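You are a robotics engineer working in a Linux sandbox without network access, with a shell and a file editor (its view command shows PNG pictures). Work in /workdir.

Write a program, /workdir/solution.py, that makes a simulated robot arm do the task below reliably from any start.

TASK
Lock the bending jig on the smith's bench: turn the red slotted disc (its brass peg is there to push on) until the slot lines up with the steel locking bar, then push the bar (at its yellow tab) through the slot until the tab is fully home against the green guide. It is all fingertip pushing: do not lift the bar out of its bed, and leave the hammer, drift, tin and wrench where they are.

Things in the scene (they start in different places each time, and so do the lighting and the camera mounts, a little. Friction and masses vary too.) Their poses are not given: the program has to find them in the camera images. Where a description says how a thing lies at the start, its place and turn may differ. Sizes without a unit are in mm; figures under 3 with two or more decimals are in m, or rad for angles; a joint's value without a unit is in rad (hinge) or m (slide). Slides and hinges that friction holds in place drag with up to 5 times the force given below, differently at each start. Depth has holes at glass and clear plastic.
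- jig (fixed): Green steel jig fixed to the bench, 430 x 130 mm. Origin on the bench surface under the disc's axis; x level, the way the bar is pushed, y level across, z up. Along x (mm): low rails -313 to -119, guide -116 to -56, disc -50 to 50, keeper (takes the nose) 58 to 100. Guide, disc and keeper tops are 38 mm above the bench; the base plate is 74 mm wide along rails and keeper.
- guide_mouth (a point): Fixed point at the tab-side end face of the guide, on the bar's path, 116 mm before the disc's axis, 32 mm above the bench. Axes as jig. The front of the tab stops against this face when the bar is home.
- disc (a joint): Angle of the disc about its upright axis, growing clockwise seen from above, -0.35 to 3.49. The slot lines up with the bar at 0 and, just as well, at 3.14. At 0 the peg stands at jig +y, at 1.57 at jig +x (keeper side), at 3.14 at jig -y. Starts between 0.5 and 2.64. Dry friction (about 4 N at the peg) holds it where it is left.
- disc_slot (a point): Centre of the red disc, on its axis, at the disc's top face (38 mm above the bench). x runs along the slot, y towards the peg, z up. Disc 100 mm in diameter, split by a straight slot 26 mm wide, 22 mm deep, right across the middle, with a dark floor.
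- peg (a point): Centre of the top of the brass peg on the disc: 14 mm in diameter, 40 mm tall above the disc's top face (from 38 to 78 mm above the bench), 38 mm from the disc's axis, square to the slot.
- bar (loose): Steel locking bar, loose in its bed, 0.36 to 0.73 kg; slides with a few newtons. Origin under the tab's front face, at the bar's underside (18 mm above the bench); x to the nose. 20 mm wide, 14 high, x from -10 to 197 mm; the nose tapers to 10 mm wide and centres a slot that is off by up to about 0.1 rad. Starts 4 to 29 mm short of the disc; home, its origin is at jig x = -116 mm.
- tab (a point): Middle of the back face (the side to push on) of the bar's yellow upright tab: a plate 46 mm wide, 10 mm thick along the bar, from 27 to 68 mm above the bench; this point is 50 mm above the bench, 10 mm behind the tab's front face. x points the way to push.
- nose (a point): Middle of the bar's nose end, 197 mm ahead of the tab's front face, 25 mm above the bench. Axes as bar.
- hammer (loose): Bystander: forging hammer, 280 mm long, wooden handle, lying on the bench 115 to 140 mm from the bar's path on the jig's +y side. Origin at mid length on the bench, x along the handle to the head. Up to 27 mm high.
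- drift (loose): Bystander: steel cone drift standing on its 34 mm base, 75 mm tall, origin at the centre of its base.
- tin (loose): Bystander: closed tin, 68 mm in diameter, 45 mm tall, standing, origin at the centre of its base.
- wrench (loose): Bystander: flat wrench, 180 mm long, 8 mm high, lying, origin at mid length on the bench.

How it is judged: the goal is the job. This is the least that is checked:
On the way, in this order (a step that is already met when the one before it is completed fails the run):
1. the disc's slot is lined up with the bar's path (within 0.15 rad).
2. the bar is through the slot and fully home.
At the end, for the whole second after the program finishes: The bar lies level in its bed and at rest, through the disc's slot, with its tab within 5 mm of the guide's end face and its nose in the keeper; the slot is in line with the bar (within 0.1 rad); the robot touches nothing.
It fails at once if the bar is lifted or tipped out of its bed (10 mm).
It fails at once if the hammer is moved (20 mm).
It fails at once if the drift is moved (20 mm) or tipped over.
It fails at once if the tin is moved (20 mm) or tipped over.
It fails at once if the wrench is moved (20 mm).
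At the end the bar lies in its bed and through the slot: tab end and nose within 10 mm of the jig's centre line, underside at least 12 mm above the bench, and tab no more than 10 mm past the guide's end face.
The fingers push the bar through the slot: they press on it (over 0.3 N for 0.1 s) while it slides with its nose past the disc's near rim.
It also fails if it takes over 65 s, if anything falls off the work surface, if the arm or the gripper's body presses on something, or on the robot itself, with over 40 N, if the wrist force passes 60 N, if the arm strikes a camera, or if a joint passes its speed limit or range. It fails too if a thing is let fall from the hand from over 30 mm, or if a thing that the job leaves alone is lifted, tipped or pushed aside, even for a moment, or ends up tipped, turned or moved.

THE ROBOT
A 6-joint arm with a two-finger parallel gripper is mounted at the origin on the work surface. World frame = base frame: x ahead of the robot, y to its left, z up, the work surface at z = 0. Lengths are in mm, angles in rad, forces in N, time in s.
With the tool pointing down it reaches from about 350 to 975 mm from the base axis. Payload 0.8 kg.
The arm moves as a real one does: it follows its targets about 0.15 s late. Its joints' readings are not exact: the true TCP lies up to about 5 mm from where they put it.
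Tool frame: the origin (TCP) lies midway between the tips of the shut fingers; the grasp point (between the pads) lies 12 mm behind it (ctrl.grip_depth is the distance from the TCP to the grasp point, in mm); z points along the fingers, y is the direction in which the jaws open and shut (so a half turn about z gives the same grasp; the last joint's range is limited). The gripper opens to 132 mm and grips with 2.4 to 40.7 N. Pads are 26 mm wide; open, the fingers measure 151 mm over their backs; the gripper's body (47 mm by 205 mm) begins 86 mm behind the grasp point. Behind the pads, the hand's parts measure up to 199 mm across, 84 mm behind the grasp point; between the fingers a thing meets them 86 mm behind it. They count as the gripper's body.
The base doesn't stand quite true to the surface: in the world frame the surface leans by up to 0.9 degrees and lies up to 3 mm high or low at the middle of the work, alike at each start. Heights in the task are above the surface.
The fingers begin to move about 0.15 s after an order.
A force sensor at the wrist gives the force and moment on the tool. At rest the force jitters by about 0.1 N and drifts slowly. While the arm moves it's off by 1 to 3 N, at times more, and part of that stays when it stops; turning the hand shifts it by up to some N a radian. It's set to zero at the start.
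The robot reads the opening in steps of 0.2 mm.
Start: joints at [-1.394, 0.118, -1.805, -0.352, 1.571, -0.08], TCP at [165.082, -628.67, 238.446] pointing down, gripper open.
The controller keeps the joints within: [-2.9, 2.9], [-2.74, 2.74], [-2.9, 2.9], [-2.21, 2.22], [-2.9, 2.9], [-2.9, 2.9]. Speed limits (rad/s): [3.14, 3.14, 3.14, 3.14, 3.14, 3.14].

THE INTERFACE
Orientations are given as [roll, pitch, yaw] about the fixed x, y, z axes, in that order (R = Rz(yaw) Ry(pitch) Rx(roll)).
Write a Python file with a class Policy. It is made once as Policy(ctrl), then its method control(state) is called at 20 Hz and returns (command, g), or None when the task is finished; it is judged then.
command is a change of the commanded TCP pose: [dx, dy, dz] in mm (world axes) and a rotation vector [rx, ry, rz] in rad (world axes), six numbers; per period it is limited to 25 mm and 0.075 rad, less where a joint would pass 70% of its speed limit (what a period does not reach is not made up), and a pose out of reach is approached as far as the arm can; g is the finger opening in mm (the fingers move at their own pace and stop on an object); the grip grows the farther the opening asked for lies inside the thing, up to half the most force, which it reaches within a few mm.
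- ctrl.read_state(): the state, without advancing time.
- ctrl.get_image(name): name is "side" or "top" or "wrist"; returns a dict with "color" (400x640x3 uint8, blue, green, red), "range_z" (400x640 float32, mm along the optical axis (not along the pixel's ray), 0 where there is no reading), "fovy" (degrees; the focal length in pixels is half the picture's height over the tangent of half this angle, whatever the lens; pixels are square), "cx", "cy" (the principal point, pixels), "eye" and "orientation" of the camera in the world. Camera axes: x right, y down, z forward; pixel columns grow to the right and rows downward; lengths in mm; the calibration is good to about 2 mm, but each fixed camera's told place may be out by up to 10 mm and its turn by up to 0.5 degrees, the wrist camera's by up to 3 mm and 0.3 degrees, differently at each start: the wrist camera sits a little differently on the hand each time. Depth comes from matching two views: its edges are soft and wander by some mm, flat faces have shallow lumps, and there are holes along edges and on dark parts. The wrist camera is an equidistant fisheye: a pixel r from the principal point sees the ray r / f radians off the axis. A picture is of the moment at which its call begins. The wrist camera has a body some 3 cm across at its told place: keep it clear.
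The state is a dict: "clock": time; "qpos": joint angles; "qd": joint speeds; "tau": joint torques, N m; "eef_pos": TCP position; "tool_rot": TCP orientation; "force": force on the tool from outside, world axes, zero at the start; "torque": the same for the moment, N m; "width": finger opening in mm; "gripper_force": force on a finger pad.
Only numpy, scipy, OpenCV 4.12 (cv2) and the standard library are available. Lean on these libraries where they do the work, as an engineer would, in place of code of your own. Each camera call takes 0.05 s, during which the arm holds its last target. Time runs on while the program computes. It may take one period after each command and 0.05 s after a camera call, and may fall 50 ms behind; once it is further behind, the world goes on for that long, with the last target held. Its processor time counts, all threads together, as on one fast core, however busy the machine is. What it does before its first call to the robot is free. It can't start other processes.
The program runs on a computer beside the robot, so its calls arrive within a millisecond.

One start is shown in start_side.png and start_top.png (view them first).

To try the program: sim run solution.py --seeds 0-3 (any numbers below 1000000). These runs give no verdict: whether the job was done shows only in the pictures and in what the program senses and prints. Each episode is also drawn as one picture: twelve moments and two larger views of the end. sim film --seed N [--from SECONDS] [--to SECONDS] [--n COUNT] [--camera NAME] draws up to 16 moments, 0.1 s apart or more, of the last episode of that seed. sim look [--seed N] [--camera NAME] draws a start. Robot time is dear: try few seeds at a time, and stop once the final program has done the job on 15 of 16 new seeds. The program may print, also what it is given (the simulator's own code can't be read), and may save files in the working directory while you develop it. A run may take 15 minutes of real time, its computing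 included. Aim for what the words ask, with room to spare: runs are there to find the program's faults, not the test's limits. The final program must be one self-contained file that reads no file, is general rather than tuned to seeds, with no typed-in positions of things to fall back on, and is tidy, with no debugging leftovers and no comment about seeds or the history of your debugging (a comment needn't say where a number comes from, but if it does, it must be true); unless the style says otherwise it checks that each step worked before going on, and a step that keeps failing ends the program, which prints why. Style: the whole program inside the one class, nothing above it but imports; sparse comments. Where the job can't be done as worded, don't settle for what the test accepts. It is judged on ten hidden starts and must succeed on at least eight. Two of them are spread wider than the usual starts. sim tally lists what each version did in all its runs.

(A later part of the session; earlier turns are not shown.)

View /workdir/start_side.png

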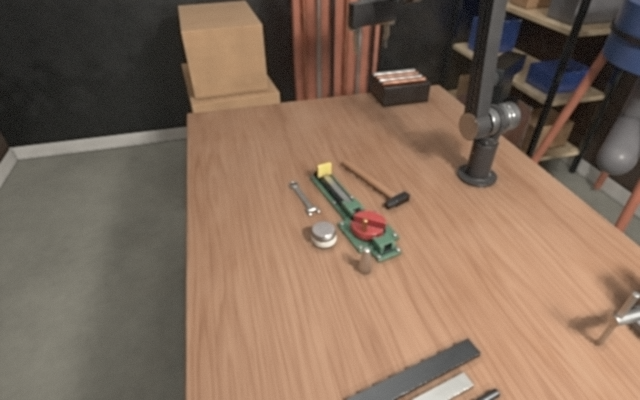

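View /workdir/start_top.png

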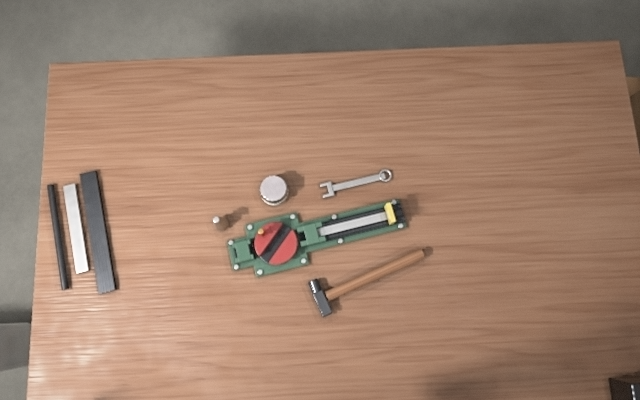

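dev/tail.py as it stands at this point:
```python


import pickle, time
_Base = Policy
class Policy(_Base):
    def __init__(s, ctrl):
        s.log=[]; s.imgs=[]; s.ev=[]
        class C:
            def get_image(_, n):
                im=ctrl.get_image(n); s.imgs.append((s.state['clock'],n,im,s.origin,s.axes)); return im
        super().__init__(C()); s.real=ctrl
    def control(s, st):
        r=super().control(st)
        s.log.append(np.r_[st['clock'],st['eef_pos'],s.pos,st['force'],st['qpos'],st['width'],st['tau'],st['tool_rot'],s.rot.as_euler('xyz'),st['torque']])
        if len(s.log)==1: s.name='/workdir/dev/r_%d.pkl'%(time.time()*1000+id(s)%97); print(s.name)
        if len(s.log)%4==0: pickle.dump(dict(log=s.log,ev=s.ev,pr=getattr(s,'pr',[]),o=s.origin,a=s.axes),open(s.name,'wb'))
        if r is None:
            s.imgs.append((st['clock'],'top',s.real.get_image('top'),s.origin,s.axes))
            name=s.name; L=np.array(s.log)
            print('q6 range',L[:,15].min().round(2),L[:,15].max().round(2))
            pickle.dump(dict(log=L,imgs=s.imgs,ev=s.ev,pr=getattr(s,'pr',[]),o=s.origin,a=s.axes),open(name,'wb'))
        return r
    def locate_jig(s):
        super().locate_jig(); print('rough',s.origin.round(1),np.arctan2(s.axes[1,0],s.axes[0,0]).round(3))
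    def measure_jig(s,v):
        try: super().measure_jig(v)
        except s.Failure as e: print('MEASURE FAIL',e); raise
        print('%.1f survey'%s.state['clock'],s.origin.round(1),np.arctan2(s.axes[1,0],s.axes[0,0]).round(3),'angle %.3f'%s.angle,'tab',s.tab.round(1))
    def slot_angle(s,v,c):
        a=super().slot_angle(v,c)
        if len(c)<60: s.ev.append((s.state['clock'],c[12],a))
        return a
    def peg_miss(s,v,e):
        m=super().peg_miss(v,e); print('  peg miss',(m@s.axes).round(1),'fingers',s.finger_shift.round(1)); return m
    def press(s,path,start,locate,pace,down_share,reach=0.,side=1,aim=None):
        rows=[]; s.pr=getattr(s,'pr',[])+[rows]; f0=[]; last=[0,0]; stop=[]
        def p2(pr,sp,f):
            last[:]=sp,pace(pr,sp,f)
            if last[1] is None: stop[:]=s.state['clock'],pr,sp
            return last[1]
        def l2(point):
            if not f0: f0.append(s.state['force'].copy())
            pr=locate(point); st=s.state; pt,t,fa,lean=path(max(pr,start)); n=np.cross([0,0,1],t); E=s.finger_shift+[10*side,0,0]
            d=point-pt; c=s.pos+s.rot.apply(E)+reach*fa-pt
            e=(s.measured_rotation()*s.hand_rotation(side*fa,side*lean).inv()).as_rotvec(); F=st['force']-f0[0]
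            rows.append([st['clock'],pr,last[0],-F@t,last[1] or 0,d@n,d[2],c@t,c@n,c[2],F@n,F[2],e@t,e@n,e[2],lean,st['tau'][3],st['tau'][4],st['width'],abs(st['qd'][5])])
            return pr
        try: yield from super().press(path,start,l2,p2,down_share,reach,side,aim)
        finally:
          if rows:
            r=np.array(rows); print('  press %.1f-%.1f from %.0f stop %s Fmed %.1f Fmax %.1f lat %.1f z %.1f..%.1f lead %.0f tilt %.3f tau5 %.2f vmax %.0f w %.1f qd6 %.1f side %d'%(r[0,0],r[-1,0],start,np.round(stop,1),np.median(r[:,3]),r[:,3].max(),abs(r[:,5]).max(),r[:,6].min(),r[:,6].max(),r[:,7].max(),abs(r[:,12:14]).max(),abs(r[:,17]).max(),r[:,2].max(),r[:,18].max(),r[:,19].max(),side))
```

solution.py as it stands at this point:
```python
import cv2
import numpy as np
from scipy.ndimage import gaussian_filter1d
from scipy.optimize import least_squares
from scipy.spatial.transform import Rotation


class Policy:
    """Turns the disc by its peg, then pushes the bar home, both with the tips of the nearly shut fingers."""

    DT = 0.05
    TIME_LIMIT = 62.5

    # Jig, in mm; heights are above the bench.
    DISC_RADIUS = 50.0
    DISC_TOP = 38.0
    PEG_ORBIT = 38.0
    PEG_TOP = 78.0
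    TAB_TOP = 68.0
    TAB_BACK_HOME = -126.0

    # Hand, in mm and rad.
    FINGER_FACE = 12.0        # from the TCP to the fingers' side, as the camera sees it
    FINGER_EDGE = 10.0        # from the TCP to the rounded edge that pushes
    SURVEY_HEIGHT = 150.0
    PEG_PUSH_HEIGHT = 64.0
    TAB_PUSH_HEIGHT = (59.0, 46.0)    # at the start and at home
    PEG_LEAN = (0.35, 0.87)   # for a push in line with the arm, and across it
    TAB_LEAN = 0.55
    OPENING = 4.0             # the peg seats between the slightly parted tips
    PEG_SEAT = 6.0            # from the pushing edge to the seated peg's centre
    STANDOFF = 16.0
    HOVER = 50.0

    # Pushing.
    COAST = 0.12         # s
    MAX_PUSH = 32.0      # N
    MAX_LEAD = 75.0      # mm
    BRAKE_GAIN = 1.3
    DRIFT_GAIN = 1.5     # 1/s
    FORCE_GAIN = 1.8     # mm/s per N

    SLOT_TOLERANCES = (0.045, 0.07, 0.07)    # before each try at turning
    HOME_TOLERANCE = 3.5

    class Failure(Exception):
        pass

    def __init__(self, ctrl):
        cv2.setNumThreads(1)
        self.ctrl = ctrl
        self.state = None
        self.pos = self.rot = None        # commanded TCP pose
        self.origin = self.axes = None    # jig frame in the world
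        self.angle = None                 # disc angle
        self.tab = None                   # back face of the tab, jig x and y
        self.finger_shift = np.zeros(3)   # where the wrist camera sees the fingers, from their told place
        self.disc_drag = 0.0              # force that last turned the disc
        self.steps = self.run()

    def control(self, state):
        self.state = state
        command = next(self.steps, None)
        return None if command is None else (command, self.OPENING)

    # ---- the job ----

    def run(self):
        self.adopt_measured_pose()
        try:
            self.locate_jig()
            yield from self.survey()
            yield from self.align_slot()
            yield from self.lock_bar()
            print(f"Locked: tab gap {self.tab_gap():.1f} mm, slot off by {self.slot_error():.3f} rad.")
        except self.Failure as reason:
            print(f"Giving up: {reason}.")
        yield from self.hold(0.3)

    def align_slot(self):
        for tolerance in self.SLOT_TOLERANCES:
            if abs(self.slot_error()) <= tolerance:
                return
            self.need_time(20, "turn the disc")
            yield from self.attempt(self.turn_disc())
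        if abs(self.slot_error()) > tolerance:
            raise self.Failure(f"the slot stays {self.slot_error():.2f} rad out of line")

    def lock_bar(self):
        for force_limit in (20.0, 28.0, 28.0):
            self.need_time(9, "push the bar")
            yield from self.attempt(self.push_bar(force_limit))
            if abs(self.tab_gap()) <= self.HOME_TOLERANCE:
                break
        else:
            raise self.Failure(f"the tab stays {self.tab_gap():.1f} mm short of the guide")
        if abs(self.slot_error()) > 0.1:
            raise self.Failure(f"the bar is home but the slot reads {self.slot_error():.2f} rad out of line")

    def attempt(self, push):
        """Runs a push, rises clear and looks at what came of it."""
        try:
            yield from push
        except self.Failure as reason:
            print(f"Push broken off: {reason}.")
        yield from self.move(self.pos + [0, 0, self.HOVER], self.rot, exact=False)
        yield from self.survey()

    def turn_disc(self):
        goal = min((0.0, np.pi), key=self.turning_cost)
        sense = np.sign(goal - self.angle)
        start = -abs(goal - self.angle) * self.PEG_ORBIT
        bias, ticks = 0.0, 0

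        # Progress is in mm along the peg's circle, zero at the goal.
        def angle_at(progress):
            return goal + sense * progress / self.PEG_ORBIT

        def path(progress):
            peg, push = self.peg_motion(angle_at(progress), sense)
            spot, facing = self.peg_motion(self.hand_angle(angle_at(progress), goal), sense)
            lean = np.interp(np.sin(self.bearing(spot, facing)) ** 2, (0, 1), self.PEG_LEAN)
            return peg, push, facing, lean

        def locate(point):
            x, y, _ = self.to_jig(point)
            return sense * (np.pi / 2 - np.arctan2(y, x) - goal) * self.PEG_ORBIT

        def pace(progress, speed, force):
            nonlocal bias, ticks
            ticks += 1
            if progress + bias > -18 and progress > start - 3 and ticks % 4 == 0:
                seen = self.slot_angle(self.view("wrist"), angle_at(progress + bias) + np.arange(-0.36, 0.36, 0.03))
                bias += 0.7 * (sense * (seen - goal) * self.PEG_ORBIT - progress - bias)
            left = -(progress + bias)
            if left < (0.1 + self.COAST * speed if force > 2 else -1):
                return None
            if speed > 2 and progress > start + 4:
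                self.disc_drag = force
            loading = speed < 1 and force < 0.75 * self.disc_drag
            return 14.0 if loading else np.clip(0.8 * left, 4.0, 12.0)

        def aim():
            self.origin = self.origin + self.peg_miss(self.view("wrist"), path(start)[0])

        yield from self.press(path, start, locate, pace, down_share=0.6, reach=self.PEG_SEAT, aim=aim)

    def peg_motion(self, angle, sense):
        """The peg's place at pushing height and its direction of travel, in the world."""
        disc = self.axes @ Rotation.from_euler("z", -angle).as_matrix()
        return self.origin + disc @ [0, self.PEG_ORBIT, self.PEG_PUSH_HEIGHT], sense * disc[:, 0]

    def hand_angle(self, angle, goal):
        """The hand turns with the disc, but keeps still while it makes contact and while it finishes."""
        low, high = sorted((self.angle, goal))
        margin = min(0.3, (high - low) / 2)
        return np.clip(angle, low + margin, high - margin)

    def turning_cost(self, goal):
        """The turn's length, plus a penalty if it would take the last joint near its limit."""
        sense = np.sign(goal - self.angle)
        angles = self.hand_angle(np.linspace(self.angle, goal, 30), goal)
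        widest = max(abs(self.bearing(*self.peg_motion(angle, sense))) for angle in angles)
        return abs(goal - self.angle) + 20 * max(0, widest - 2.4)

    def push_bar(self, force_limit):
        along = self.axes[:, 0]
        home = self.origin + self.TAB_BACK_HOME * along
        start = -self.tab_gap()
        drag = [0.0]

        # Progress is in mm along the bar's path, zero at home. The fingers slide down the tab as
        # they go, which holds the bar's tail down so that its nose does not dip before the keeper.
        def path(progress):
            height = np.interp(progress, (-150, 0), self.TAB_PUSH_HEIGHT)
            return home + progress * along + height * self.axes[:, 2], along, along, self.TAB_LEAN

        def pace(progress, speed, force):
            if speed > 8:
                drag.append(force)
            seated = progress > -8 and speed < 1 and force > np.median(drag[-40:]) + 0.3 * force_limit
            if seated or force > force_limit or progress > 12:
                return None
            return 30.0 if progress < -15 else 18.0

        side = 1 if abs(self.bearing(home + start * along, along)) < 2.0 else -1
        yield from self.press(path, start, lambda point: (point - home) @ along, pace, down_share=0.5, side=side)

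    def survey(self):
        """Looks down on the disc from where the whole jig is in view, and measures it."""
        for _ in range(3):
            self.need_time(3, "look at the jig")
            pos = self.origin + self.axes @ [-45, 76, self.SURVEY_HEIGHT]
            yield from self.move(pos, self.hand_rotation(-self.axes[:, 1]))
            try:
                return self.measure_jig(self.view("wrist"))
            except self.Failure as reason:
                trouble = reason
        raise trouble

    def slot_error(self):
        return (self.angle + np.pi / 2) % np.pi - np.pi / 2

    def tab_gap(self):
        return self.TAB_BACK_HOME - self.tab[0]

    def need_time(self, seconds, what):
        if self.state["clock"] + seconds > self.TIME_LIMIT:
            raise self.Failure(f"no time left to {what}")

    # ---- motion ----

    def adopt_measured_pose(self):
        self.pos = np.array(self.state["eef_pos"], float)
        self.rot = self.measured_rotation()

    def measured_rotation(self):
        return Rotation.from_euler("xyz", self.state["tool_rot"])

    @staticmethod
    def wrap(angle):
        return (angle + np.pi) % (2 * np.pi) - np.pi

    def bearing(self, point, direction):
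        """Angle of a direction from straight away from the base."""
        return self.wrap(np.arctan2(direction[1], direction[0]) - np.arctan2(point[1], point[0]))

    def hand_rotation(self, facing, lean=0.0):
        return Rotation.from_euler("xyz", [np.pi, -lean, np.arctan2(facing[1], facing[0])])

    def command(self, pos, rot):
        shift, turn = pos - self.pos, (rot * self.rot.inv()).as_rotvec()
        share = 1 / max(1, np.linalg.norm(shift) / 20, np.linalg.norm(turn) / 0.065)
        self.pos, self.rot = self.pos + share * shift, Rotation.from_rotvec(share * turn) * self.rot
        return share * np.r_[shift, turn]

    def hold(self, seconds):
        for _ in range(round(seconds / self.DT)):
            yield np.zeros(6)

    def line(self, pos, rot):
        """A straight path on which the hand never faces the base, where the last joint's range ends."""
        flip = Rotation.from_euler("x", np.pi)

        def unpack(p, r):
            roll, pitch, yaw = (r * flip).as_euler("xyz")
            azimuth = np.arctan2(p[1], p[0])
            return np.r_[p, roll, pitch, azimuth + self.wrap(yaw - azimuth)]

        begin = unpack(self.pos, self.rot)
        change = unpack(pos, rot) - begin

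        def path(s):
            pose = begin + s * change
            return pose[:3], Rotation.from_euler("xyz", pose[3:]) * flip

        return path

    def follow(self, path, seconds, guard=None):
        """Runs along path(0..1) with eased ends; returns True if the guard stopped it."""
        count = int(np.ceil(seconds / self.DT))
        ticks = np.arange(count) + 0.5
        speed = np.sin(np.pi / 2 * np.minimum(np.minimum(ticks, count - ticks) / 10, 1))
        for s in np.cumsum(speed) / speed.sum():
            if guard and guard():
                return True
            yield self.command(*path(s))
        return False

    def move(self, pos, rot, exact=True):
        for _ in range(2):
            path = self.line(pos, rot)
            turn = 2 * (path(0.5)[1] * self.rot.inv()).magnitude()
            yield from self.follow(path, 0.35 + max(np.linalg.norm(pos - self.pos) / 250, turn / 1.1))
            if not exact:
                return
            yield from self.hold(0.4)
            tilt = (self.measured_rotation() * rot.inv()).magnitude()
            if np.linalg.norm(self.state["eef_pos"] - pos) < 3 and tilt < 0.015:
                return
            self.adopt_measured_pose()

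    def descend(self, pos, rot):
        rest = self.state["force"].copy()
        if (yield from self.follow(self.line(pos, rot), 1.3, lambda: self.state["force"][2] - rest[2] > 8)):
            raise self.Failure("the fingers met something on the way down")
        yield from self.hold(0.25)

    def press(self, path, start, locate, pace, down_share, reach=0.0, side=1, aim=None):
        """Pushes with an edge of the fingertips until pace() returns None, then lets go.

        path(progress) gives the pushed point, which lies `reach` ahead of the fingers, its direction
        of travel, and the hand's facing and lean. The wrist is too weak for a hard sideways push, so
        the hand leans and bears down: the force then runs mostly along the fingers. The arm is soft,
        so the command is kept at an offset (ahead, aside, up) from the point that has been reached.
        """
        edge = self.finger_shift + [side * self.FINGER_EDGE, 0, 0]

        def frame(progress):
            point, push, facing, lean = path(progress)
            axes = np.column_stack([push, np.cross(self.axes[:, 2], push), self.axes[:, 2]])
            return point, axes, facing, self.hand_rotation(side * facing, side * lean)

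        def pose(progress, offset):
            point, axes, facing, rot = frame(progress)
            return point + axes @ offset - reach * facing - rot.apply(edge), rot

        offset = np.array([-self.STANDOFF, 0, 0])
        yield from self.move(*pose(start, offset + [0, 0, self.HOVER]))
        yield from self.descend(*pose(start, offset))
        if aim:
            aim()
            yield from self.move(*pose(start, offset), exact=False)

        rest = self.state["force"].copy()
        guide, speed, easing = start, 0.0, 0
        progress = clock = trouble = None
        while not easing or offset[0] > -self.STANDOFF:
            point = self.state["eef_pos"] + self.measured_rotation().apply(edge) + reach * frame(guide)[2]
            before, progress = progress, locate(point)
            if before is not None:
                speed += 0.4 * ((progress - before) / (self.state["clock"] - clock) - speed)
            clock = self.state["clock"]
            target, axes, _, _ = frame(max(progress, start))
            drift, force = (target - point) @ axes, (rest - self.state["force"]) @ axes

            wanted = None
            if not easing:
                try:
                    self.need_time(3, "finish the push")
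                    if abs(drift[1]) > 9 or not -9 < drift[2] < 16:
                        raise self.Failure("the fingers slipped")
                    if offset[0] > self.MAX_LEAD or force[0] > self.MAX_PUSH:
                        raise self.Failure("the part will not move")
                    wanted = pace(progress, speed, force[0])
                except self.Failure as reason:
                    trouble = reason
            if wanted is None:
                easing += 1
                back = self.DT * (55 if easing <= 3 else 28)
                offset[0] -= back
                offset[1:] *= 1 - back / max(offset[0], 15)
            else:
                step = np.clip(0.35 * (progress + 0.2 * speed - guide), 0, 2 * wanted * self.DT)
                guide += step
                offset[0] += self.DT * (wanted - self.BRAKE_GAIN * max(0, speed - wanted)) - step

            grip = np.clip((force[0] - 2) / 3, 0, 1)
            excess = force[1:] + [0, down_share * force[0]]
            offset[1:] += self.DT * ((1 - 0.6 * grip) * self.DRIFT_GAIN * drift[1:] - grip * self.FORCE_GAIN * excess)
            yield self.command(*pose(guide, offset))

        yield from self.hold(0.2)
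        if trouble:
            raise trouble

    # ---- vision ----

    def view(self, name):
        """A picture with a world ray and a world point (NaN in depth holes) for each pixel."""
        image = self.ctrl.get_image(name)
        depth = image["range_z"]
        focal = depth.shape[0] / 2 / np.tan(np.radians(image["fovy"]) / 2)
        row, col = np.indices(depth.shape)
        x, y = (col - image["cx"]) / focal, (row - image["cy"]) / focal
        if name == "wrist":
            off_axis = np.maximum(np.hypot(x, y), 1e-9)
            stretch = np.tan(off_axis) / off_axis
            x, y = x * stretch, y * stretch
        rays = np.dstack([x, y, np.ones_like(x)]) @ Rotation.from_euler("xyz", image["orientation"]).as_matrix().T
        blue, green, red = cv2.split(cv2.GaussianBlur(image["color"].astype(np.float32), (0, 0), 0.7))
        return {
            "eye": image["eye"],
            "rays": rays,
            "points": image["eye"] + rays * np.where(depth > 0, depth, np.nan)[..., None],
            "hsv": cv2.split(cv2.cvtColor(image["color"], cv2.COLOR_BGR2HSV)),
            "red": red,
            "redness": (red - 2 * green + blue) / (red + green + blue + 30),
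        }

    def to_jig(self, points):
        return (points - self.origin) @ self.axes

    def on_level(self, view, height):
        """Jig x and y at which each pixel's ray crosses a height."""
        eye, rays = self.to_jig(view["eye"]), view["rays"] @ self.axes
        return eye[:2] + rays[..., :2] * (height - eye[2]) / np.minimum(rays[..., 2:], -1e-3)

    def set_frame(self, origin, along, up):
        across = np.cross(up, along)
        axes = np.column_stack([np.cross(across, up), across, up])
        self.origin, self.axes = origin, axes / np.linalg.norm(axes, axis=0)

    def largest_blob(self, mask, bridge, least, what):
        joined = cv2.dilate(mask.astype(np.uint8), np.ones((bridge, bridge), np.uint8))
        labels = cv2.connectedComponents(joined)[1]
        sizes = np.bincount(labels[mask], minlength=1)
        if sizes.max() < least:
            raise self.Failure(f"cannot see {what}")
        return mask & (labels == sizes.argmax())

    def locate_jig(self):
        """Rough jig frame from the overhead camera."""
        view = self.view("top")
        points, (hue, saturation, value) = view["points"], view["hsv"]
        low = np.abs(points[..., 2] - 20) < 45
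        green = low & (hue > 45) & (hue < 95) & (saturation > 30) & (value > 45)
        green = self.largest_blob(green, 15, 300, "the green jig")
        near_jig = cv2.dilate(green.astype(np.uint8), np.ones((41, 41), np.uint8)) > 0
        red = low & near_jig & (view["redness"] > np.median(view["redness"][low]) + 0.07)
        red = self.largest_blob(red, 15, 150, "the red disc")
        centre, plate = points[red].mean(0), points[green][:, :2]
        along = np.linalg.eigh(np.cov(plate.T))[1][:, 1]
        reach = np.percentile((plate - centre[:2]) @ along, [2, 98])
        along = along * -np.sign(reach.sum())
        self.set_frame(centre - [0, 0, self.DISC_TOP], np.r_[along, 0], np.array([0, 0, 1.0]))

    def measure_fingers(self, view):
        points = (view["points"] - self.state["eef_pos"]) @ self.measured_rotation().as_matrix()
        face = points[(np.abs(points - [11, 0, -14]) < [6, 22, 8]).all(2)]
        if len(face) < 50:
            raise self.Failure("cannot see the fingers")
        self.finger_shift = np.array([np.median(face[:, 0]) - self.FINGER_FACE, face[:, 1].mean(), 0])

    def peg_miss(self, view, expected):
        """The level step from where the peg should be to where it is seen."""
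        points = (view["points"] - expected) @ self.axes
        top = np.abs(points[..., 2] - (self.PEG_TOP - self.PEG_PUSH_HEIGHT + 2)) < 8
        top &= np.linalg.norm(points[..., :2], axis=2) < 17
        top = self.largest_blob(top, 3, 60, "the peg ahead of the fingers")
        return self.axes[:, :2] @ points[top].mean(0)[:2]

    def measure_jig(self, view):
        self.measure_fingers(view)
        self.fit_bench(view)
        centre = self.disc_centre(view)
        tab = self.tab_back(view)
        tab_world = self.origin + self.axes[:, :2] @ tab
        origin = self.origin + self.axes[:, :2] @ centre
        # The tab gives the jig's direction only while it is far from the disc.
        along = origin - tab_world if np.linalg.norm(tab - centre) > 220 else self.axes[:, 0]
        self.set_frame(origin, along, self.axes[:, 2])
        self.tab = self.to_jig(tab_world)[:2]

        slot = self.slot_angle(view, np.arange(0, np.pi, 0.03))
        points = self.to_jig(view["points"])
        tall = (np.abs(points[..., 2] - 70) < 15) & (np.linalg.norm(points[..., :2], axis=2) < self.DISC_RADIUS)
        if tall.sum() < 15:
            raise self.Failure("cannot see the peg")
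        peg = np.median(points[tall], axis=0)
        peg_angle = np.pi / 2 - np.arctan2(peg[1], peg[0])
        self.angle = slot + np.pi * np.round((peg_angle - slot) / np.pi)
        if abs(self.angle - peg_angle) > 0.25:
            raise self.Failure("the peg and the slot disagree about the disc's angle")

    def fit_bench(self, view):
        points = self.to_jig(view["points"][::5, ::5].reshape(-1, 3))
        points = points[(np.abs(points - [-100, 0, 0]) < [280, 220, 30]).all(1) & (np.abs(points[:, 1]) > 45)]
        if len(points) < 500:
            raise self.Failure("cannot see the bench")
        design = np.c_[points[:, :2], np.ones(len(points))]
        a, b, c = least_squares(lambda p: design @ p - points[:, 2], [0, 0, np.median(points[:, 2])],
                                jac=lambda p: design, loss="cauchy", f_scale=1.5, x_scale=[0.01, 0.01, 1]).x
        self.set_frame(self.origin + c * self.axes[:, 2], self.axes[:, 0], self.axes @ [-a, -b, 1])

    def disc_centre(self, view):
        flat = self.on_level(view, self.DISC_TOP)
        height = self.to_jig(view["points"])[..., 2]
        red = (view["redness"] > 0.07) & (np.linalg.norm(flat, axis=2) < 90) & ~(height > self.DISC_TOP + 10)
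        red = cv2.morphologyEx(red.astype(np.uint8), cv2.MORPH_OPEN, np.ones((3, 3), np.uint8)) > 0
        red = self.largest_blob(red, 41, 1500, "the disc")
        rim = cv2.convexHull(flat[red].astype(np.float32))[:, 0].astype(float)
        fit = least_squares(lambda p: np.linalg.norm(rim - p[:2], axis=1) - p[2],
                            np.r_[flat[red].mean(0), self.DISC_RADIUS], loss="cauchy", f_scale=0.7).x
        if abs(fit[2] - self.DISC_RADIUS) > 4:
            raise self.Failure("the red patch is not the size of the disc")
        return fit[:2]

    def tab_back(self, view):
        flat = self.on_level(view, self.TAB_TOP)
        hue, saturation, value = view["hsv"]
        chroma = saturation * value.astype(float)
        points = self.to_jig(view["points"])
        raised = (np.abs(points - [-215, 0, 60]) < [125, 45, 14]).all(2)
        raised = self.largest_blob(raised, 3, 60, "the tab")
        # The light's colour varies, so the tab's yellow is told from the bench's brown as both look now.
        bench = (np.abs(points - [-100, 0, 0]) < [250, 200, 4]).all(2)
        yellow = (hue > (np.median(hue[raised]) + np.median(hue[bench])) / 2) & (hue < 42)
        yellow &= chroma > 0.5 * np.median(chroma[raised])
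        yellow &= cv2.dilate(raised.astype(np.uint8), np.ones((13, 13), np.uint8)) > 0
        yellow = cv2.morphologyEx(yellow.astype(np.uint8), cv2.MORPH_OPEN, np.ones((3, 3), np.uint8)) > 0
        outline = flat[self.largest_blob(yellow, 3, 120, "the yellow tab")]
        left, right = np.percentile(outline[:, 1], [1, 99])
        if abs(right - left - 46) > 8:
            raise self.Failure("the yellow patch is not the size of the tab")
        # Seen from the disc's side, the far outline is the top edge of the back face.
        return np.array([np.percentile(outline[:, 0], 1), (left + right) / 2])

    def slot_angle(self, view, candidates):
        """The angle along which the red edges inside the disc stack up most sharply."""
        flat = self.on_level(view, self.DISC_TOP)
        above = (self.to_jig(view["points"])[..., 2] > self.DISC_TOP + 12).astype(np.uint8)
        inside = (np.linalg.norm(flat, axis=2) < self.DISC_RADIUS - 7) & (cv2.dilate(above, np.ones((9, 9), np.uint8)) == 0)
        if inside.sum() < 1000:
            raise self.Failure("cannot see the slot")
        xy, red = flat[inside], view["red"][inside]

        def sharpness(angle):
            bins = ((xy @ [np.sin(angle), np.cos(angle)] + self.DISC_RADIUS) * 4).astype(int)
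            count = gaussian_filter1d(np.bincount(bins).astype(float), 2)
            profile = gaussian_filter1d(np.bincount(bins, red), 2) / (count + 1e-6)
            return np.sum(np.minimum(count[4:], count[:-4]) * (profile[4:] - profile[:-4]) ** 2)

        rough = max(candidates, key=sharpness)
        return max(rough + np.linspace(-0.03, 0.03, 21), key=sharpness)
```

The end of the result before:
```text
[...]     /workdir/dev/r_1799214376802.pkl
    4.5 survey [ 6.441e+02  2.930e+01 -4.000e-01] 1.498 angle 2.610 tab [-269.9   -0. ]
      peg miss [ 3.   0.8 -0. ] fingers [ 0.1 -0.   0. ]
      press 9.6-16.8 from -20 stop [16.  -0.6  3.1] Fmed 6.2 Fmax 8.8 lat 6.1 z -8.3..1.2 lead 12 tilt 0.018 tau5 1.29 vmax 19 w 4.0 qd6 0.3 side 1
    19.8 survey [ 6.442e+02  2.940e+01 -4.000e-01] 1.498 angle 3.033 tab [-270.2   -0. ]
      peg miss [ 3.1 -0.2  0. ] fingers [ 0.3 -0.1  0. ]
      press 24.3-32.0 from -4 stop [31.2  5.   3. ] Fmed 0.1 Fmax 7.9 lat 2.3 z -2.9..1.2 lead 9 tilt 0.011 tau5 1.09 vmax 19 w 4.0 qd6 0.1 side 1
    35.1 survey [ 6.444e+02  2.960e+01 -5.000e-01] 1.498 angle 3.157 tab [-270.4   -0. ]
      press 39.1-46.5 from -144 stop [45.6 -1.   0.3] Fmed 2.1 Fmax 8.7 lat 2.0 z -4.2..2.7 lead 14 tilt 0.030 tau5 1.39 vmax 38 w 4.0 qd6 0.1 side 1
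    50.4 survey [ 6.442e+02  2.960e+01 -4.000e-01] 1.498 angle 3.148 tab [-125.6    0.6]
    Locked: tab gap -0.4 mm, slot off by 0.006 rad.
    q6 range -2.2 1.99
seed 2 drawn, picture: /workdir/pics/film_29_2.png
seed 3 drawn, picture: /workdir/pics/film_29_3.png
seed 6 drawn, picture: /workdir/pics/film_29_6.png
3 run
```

```bash
cd /workdir; python3 - <<'E'
s=open('solution.py').read()
def rep(a,b):
    global s
    assert s.count(a)==1,a
    s=s.replace(a,b)
rep("PEG_SEAT = 6.0 ","PEG_SEAT = 4.0 ")
rep("grip = np.clip((force[0] - 2) / 3, 0, 1)","grip = np.clip((force[0] - 3) / 9, 0, 1)")
rep("loading = speed < 1 and force < 0.75 * self.disc_drag","loading = progress < start - 3 or (speed < 1 and force < 0.75 * self.disc_drag)")
rep("HOME_TOLERANCE = 3.5","HOME_TOLERANCE = 2.5")
open('solution.py','w').write(s)
E
sed -i "s/imgs=s.imgs,ev/imgs=s.imgs[:4]+s.imgs[-5:],ev/" dev/tail.py; rm dev/r_17992143*; cat solution.py dev/tail.py > dev/dbg.py; sim run dev/dbg.py --seeds 6-11 | tee dev/out
```

```text
seed 6: ran (37.24 s, 0.19 s of it while the program computed)
  peaks (forces smoothed over 0.04 s; joint_speed as a share of its limit): {'wrist_N': 9.34, 'joint_speed': 0.46}
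  printed:
    rough [645.6  27.3  -4.1] 1.47
    /workdir/dev/r_1799214459812.pkl
    4.5 survey [ 6.441e+02  2.930e+01 -4.000e-01] 1.498 angle 2.610 tab [-269.9   -0. ]
      peg miss [2.5 0.7 0. ] fingers [ 0.1 -0.   0. ]
      press 9.6-17.3 from -20 stop [16.4  2.7  2.5] Fmed 7.2 Fmax 8.8 lat 4.2 z -6.7..1.1 lead 15 tilt 0.027 tau5 1.32 vmax 21 w 4.0 qd6 0.3 side 1
    20.3 survey [ 6.443e+02  2.960e+01 -5.000e-01] 1.498 angle 3.181 tab [-270.2   -0. ]
      press 24.3-31.6 from -144 stop [30.8 -0.7  0.5] Fmed 1.8 Fmax 8.1 lat 2.5 z -4.2..2.6 lead 13 tilt 0.027 tau5 1.35 vmax 38 w 4.0 qd6 0.2 side 1
    35.5 survey [ 6.443e+02  2.950e+01 -4.000e-01] 1.498 angle 3.160 tab [-125.5    1.3]
    Locked: tab gap -0.5 mm, slot off by 0.018 rad.
    q6 range -2.2 1.72
seed 7: ran (37.75 s, 0.2 s of it while the program computed)
  peaks (forces smoothed over 0.04 s; joint_speed as a share of its limit): {'wrist_N': 18.63, 'joint_speed': 0.47}
  printed:
    rough [645.5 107.  -10.7] 1.496
    /workdir/dev/r_1799214460541.pkl
    4.8 survey [642.1 109.3  -3. ] 1.506 angle 2.592 tab [-270.3    0. ]
      peg miss [ 0.7 -2.  -0. ] fingers [-0.2 -1.5  0. ]
      press 9.2-18.0 from -21 stop [16.6  0.3  3.2] Fmed 14.8 Fmax 17.4 lat 3.7 z -5.1..2.0 lead 29 tilt 0.047 tau5 1.78 vmax 19 w 4.0 qd6 0.2 side 1
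    21.0 survey [642.2 109.8  -3. ] 1.506 angle 3.163 tab [-270.9   -0. ]
      press 25.0-32.1 from -145 stop [31.3 -2.2  0.8] Fmed 1.4 Fmax 8.1 lat 5.5 z -3.8..2.4 lead 12 tilt 0.022 tau5 1.21 vmax 35 w 4.0 qd6 0.2 side 1
    36.0 survey [642.2 109.8  -3. ] 1.506 angle 3.154 tab [-125.4    1.2]
    Locked: tab gap -0.6 mm, slot off by 0.012 rad.
    q6 range -2.11 1.86
seed 8: ran (40.68 s, 0.12 s of it while the program computed)
  peaks (forces smoothed over 0.04 s; joint_speed as a share of its limit): {'wrist_N': 16.5, 'joint_speed': 0.52}
  printed:
    rough [491.8  88.7  -4.4] 1.626
    /workdir/dev/r_1799214460680.pkl
    4.5 survey [488.1  98.1  -2.6] 1.629 angle 1.485 tab [-282.1    0. ]
      peg miss [0.7 0.9 0. ] fingers [-0.7 -1.4  0. ]
      press 8.6-21.2 from -63 stop [20.   0.8  1.8] Fmed 13.6 Fmax 15.4 lat 4.9 z -8.1..0.9 lead 24 tilt 0.056 tau5 1.72 vmax 20 w 4.0 qd6 0.6 side 1
    24.2 survey [488.1  98.4  -2.8] 1.629 angle 3.187 tab [-282.4   -0. ]
      press 28.1-35.9 from -156 stop [35.1 -2.   0.3] Fmed 3.8 Fmax 10.3 lat 4.6 z -3.2..2.1 lead 13 tilt 0.035 tau5 1.34 vmax 43 w 4.0 qd6 0.2 side 1
    39.0 survey [488.   98.3  -2.7] 1.629 angle 3.160 tab [-124.8   -0.8]
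    Locked: tab gap -1.2 mm, slot off by 0.018 rad.
    q6 range -2.36 1.74
seed 9: ran (43.33 s, 0.12 s of it while the program computed)
  peaks (forces smoothed over 0.04 s; joint_speed as a share of its limit): {'wrist_N': 22.98, 'joint_speed': 0.48}
  printed:
    rough [640.  108.6  -4.1] 1.493
    /workdir/dev/r_1799214460540.pkl
    4.8 survey [630.1 104.5  -2.4] 1.496 angle 1.794 tab [-274.4   -0. ]
      peg miss [ 1.1  1.3 -0. ] fingers [0.1 0.5 0. ]
      press 9.3-23.2 from -51 stop [21.2 -0.4  2. ] Fmed 18.9 Fmax 20.4 lat 3.6 z -4.0..0.4 lead 44 tilt 0.083 tau5 2.49 vmax 18 w 4.0 qd6 0.5 side 1
    26.2 survey [629.8 104.8  -2.4] 1.497 angle 3.163 tab [-274.7    0. ]
      press 30.1-37.7 from -149 stop [36.9  0.7  0.4] Fmed 3.1 Fmax 10.0 lat 7.7 z -4.9..2.3 lead 13 tilt 0.025 tau5 1.15 vmax 40 w 4.0 qd6 0.2 side 1
    41.6 survey [629.8 104.8  -2.5] 1.497 angle 3.157 tab [-125.6   -0.4]
    Locked: tab gap -0.4 mm, slot off by 0.015 rad.
    q6 range -2.13 1.8
seed 10: ran (40.16 s, 0.21 s of it while the program computed)
  peaks (forces smoothed over 0.04 s; joint_speed as a share of its limit): {'wrist_N': 16.42, 'joint_speed': 0.49}
  printed:
    rough [611.5  61.   -5.9] 1.375
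    /workdir/dev/r_1799214496552.pkl
    4.7 survey [612.1  65.1  -4.9] 1.374 angle 1.599 tab [-282.5    0. ]
      peg miss [ 0.4 -1.4  0. ] fingers [-1.4 -2.7  0. ]
      press 8.1-20.2 from -59 stop [18.8  0.6  3.8] Fmed 13.3 Fmax 14.7 lat 5.3 z -5.7..0.7 lead 28 tilt 0.054 tau5 1.80 vmax 18 w 4.0 qd6 0.9 side 1
    23.2 survey [611.9  65.3  -5. ] 1.373 angle 3.172 tab [-282.5   -0. ]
      press 27.1-34.5 from -156 stop [33.7 -4.7  0.6] Fmed 1.7 Fmax 8.8 lat 6.4 z -4.9..2.0 lead 11 tilt 0.022 tau5 1.25 vmax 39 w 4.0 qd6 0.2 side 1
    38.4 survey [612.1  65.2  -5. ] 1.373 angle 3.160 tab [-125.5    0.7]
    Locked: tab gap -0.5 mm, slot off by 0.018 rad.
    q6 range -2.11 1.89
seed 11: ran (42.13 s, 0.18 s of it while the program computed)
  peaks (forces smoothed over 0.04 s; joint_speed as a share of its limit): {'wrist_N': 16.06, 'joint_speed': 0.52}
  printed:
    rough [591.9 217.9 -12.8] 1.306
    /workdir/dev/r_1799214497022.pkl
    5.2 survey [595.  217.5  -6.2] 1.304 angle 0.813 tab [-264.    0.]
      peg miss [-0.1 -0.9  0. ] fingers [-2.6  0.8  0. ]
      press 9.4-23.6 from -88 stop [22.2 -3.   1.7] Fmed 7.6 Fmax 9.1 lat 4.6 z -2.6..1.0 lead 29 tilt 0.052 tau5 1.54 vmax 18 w 4.0 qd6 0.7 side 1
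    26.5 survey [595.  217.5  -6.2] 1.304 angle 3.172 tab [-264.1    0. ]
      press 30.4-37.2 from -138 stop [36.6 -1.   0.9] Fmed 2.1 Fmax 11.6 lat 2.2 z -1.6..1.9 lead 10 tilt 0.020 tau5 1.01 vmax 35 w 4.0 qd6 0.3 side 1
    40.4 survey [595.1 217.4  -6.2] 1.304 angle 3.157 tab [-1.256e+02 -1.000e-01]
    Locked: tab gap -0.4 mm, slot off by 0.015 rad.
    q6 range -1.78 2.21
seed 6 drawn, picture: /workdir/pics/film_35_6.png
seed 7 drawn, picture: /workdir/pics/film_35_7.png
seed 8 drawn, picture: /workdir/pics/film_35_8.png
seed 9 drawn, picture: /workdir/pics/film_35_9.png
seed 10 drawn, picture: /workdir/pics/film_35_10.png
seed 11 drawn, picture: /workdir/pics/film_35_11.png
6 run
```

```bash
cd /workdir; python3 - <<'E'
import pickle,numpy as np,cv2
np.set_printoptions(precision=2,suppress=True,linewidth=190,threshold=100000)
print('t prog speed F want lat z lead latcmd zcmd Flat Fz rot_t rot_n rot_z lean tau4 tau5')
L=lambda n:pickle.load(open('dev/r_1799214%s.pkl'%n,'rb'))
d=L('460540');r=np.array(d['pr'][1]);print(r[-34::2,:18])
rows=[]
for n in ('459812','460680','496552','497022'):
    d=L(n);r=np.array(d['pr'][0]);print(n,np.array(d['ev'][-5:]).round(3).tolist())
    if n in('459812','460680'):print(r[-34::2,:18])
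    c=lambda im:cv2.resize(im[2]['color'][110:280,290:490],None,fx=2.4,fy=2.4,interpolation=cv2.INTER_CUBIC)
    rows.append(np.hstack([c(d['imgs'][i]) for i in (2,3,-4)]))
cv2.imwrite('dev/b.png',np.vstack(rows))
E
```

View /workdir/dev/b.png

```text
t prog speed F want lat z lead latcmd zcmd Flat Fz rot_t rot_n rot_z lean tau4 tau5
[[ 36.08  -4.63  17.61   2.82  18.    -0.13   0.6    3.43  -1.22   0.86  -0.21   2.82  -0.     0.    -0.     0.55  -1.83   0.69]
 [ 36.17  -2.89  17.2    2.84  18.    -0.24   0.76   3.48  -1.19   0.75  -0.07   3.11  -0.     0.    -0.     0.55  -1.81   0.69]
 [ 36.27  -1.02  17.95   3.06  18.    -0.28   0.9    3.42  -1.16   0.63   0.14   3.34  -0.     0.    -0.     0.55  -1.84   0.7 ]
 [ 36.38   0.45  18.12   3.75  18.    -0.39   0.92   3.72  -1.11   0.57   0.26   3.84  -0.01   0.     0.     0.55  -1.75   0.73]
 [ 36.48   0.5    9.6    4.84  18.    -0.48   0.77   5.47  -1.05   0.5    0.71   4.93  -0.01   0.01   0.01   0.55  -1.71   0.89]
 [ 36.58   0.56   3.89   5.89  18.    -0.56   0.62   7.21  -0.93   0.52   2.3    6.06  -0.01   0.01   0.     0.55  -1.7    0.99]
 [ 36.67   0.61   1.79   6.86  18.    -0.66   0.43   8.96  -0.71   0.66   2.89   6.79  -0.01   0.02   0.     0.55  -1.64   1.03]
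 [ 36.77   0.68   0.95   7.88  18.    -0.73   0.22  10.69  -0.39   0.93   3.08   8.02  -0.01   0.02   0.     0.55  -1.54   1.08]
 [ 36.88   0.7    0.49   9.08  18.    -0.8    0.08  12.47   0.02   1.35   3.6    9.17  -0.01   0.02   0.     0.55  -1.44   1.11]
 [ 36.98   0.73   0.41  10.05   0.    -0.87  -0.08  10.59   0.49   1.66   3.98  10.25  -0.01   0.02   0.     0.55  -1.26   1.15]
 [ 37.08   0.72   0.41   9.79   0.    -0.86  -0.07   5.1    0.87   1.77   3.65   9.89  -0.01   0.02   0.     0.55  -0.22   1.11]
 [ 37.17   0.66   0.41   8.33   0.    -0.7    0.01   2.35   1.16   2.03   0.18   6.85  -0.01   0.02   0.     0.55  -0.08   1.01]
 [ 37.27   0.62   0.41   6.31   0.    -0.48   0.1   -0.4    0.97   1.87  -2.81   4.53  -0.01   0.01  -0.01   0.55   0.04   0.95]
 [ 37.38   0.54   0.41   5.21   0.     0.03   0.23  -3.12   0.66   1.58  -3.68   3.6   -0.01   0.01  -0.     0.55   0.04   0.88]
 [ 37.48   0.31   0.41   3.78   0.     1.12  -0.13  -5.69   0.38   1.3   -3.5    2.61  -0.     0.    -0.     0.55  -0.16   0.69]
 [ 37.58   0.17   0.41   2.02   0.     4.15  -2.32  -8.35   0.01   1.16  -1.7    0.74   0.    -0.     0.     0.55  -0.62   0.52]
 [ 37.67  -0.1    0.41  -0.3    0.     6.58  -3.71 -10.88  -0.68   1.32  -0.26   0.39   0.01  -0.01   0.     0.55  -1.1    0.22]]
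459812 [[15.217, 3.07, 3.061], [15.467, 3.087, 3.075], [15.717, 3.104, 3.104], [15.967, 3.122, 3.113], [16.217, 3.13, 3.115]]
[[ 15.47  -0.09   3.7    8.56   4.     3.18  -0.69  14.46  -6.34 -10.01   2.37   2.73   0.02   0.02   0.02   0.86  -1.22  -1.24]
 [ 15.62   0.63   3.61   8.38   4.     2.27  -1.42  14.18  -6.31 -10.21   0.6    2.92   0.01   0.02   0.02   0.86  -1.43  -1.21]
 [ 15.72   0.9    4.38   8.76   4.     2.17  -1.46  14.18  -6.58 -10.29   0.88   3.15   0.01   0.02   0.02   0.86  -1.37  -1.21]
 [ 15.87   1.44   3.34   8.27   4.     1.66  -1.87  14.07  -6.59 -10.37   0.8    3.09   0.01   0.02   0.02   0.86  -1.38  -1.23]
 [ 15.97   1.57   2.71   8.24   4.     1.63  -1.86  14.31  -6.74 -10.41   0.89   3.17   0.01   0.02   0.02   0.86  -1.38  -1.19]
 [ 16.12   1.91   1.95   8.34   4.     1.48  -1.99  14.41  -6.73 -10.44   1.02   3.32   0.01   0.02   0.02   0.86  -1.31  -1.21]
 [ 16.22   2.11   2.13   8.46   4.     1.51  -1.98  14.6   -6.79 -10.45   1.15   3.34   0.01   0.02   0.02   0.86  -1.3   -1.21]
 [ 16.37   2.53   2.66   8.34   4.     1.4   -2.1   14.59  -6.77 -10.47   1.13   3.04   0.01   0.02   0.02   0.86  -1.29  -1.22]
 [ 16.47   2.88   2.54   8.46   0.     1.27  -2.2   11.72  -5.47  -8.58   1.31   2.81   0.01   0.02   0.02   0.86  -1.11  -1.2 ]
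 [ 16.57   3.29   2.54   8.78   0.     0.91  -2.47   5.84  -3.57  -5.73   2.11   3.21   0.01   0.02   0.02   0.86  -0.19  -1.13]
 [ 16.67   3.54   2.54   7.1    0.     0.76  -2.58   2.8   -2.81  -4.67   1.4    2.84   0.01   0.01   0.02   0.86  -0.35  -1.05]
 [ 16.77   3.45   2.54   5.43   0.     0.69  -2.56   0.07  -2.34  -3.65   1.37   1.74   0.     0.     0.01   0.86  -0.54  -0.95]
 [ 16.87   3.31   2.54   4.35   0.     0.53  -2.57  -2.6   -2.    -2.73   1.42   1.57  -0.     0.     0.01   0.86  -0.67  -0.85]
 [ 16.97   3.22   2.54   2.57   0.    -0.01  -2.75  -5.32  -1.71  -1.9    1.69   1.07  -0.    -0.     0.     0.86  -0.74  -0.74]
 [ 17.07   2.97   2.54   0.4    0.    -1.9   -4.4   -7.89  -1.35  -1.11  -0.44   0.71  -0.01  -0.01  -0.     0.86  -1.05  -0.51]
 [ 17.17   2.1    2.54   0.13   0.    -3.87  -6.71  -9.84  -0.52  -0.13  -0.66  -0.68  -0.01  -0.01  -0.     0.86  -1.29  -0.43]
 [ 17.27  -0.59   2.54   0.47   0.    -1.83  -4.43  -9.89   0.93   0.8   -0.52  -0.08  -0.01  -0.01  -0.01   0.86  -1.2   -0.41]]
460680 [[18.775, 3.058, 3.058], [19.025, 3.072, 3.081], [19.275, 3.096, 3.099], [19.525, 3.115, 3.112], [19.775, 3.128, 3.122]]
[[ 19.48  -0.27   2.39  14.53   4.     4.08  -1.63  23.2  -11.18 -11.34   0.84   6.63   0.03   0.05   0.03   0.86  -0.16  -1.36]
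 [ 19.62   0.16   2.53  14.62   4.     4.11  -1.67  23.21 -11.17 -11.63   0.64   6.7    0.03   0.05   0.03   0.86  -0.17  -1.33]
 [ 19.73   0.36   2.4   14.4    4.     4.18  -1.64  23.37 -11.4  -11.91   0.59   6.65   0.03   0.05   0.03   0.86  -0.15  -1.33]
 [ 19.88   0.65   2.1   14.38   4.     4.23  -1.64  23.5  -11.51 -12.17   0.44   6.52   0.03   0.05   0.03   0.86  -0.19  -1.32]
 [ 19.98   0.83   2.02  14.26   4.     4.26  -1.65  23.7  -11.74 -12.43   0.38   6.57   0.03   0.05   0.03   0.86  -0.16  -1.29]
 [ 20.07   0.97   1.83  14.47   0.     4.24  -1.63  18.09  -8.74  -9.39   0.49   6.97   0.03   0.05   0.03   0.86   0.66  -1.29]
 [ 20.18   1.3    1.83  13.78   0.     4.43  -1.74  13.67  -6.59  -7.19  -0.76   7.19   0.02   0.05   0.02   0.86   0.52  -1.19]
 [ 20.27   1.4    1.83  11.79   0.     3.91  -2.1   10.77  -5.68  -6.03  -0.35   6.94   0.02   0.04   0.02   0.86   0.32  -1.  ]
 [ 20.38   2.35   1.83   9.07   0.     1.88  -3.75   7.13  -4.65  -4.77   1.33   4.57   0.     0.02   0.02   0.86   0.06  -0.83]
 [ 20.48   2.22   1.83   7.64   0.     1.61  -3.77   4.42  -3.93  -3.71   1.39   3.28   0.     0.02   0.01   0.86  -0.01  -0.75]
 [ 20.57   2.09   1.83   5.34   0.     1.12  -3.96   1.72  -3.36  -2.75   1.8    2.01  -0.     0.01   0.01   0.86  -0.31  -0.67]
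 [ 20.68   2.2    1.83   3.1    0.    -1.12  -5.67  -1.2   -2.88  -1.74  -0.09   1.24  -0.01   0.01   0.01   0.86  -0.77  -0.66]
 [ 20.77   1.54   1.83   2.64   0.    -4.39  -7.65  -3.4   -2.04  -0.43  -1.51   0.06  -0.01   0.01   0.     0.86  -1.    -0.81]
 [ 20.88   1.52   1.83   0.96   0.    -4.91  -6.4   -6.2   -1.08   0.7   -1.78  -0.6   -0.02   0.    -0.     0.86  -1.26  -0.81]
 [ 20.98  -0.99   1.83   0.2    0.    -2.82  -2.7   -6.5    0.21   1.34  -2.     0.07  -0.01  -0.    -0.     0.86  -1.17  -0.71]
 [ 21.07  -4.25   1.83   1.26   0.    -0.54  -0.08  -5.94   1.33   1.35  -1.75  -0.08  -0.    -0.    -0.     0.86  -1.16  -0.68]
 [ 21.18  -7.36   1.83   0.58   0.     0.59   0.67  -5.43   2.3    1.09  -1.09  -0.13  -0.    -0.    -0.     0.86  -1.17  -0.63]]
496552 [[17.725, 3.035, 3.038], [17.975, 3.052, 3.055], [18.225, 3.078, 3.081], [18.475, 3.098, 3.104], [18.725, 3.122, 3.128]]
497022 [[21.2, 3.027, 3.012], [21.45, 3.043, 3.052], [21.7, 3.08, 3.08], [21.95, 3.111, 3.12], [22.2, 3.126, 3.138]]
```

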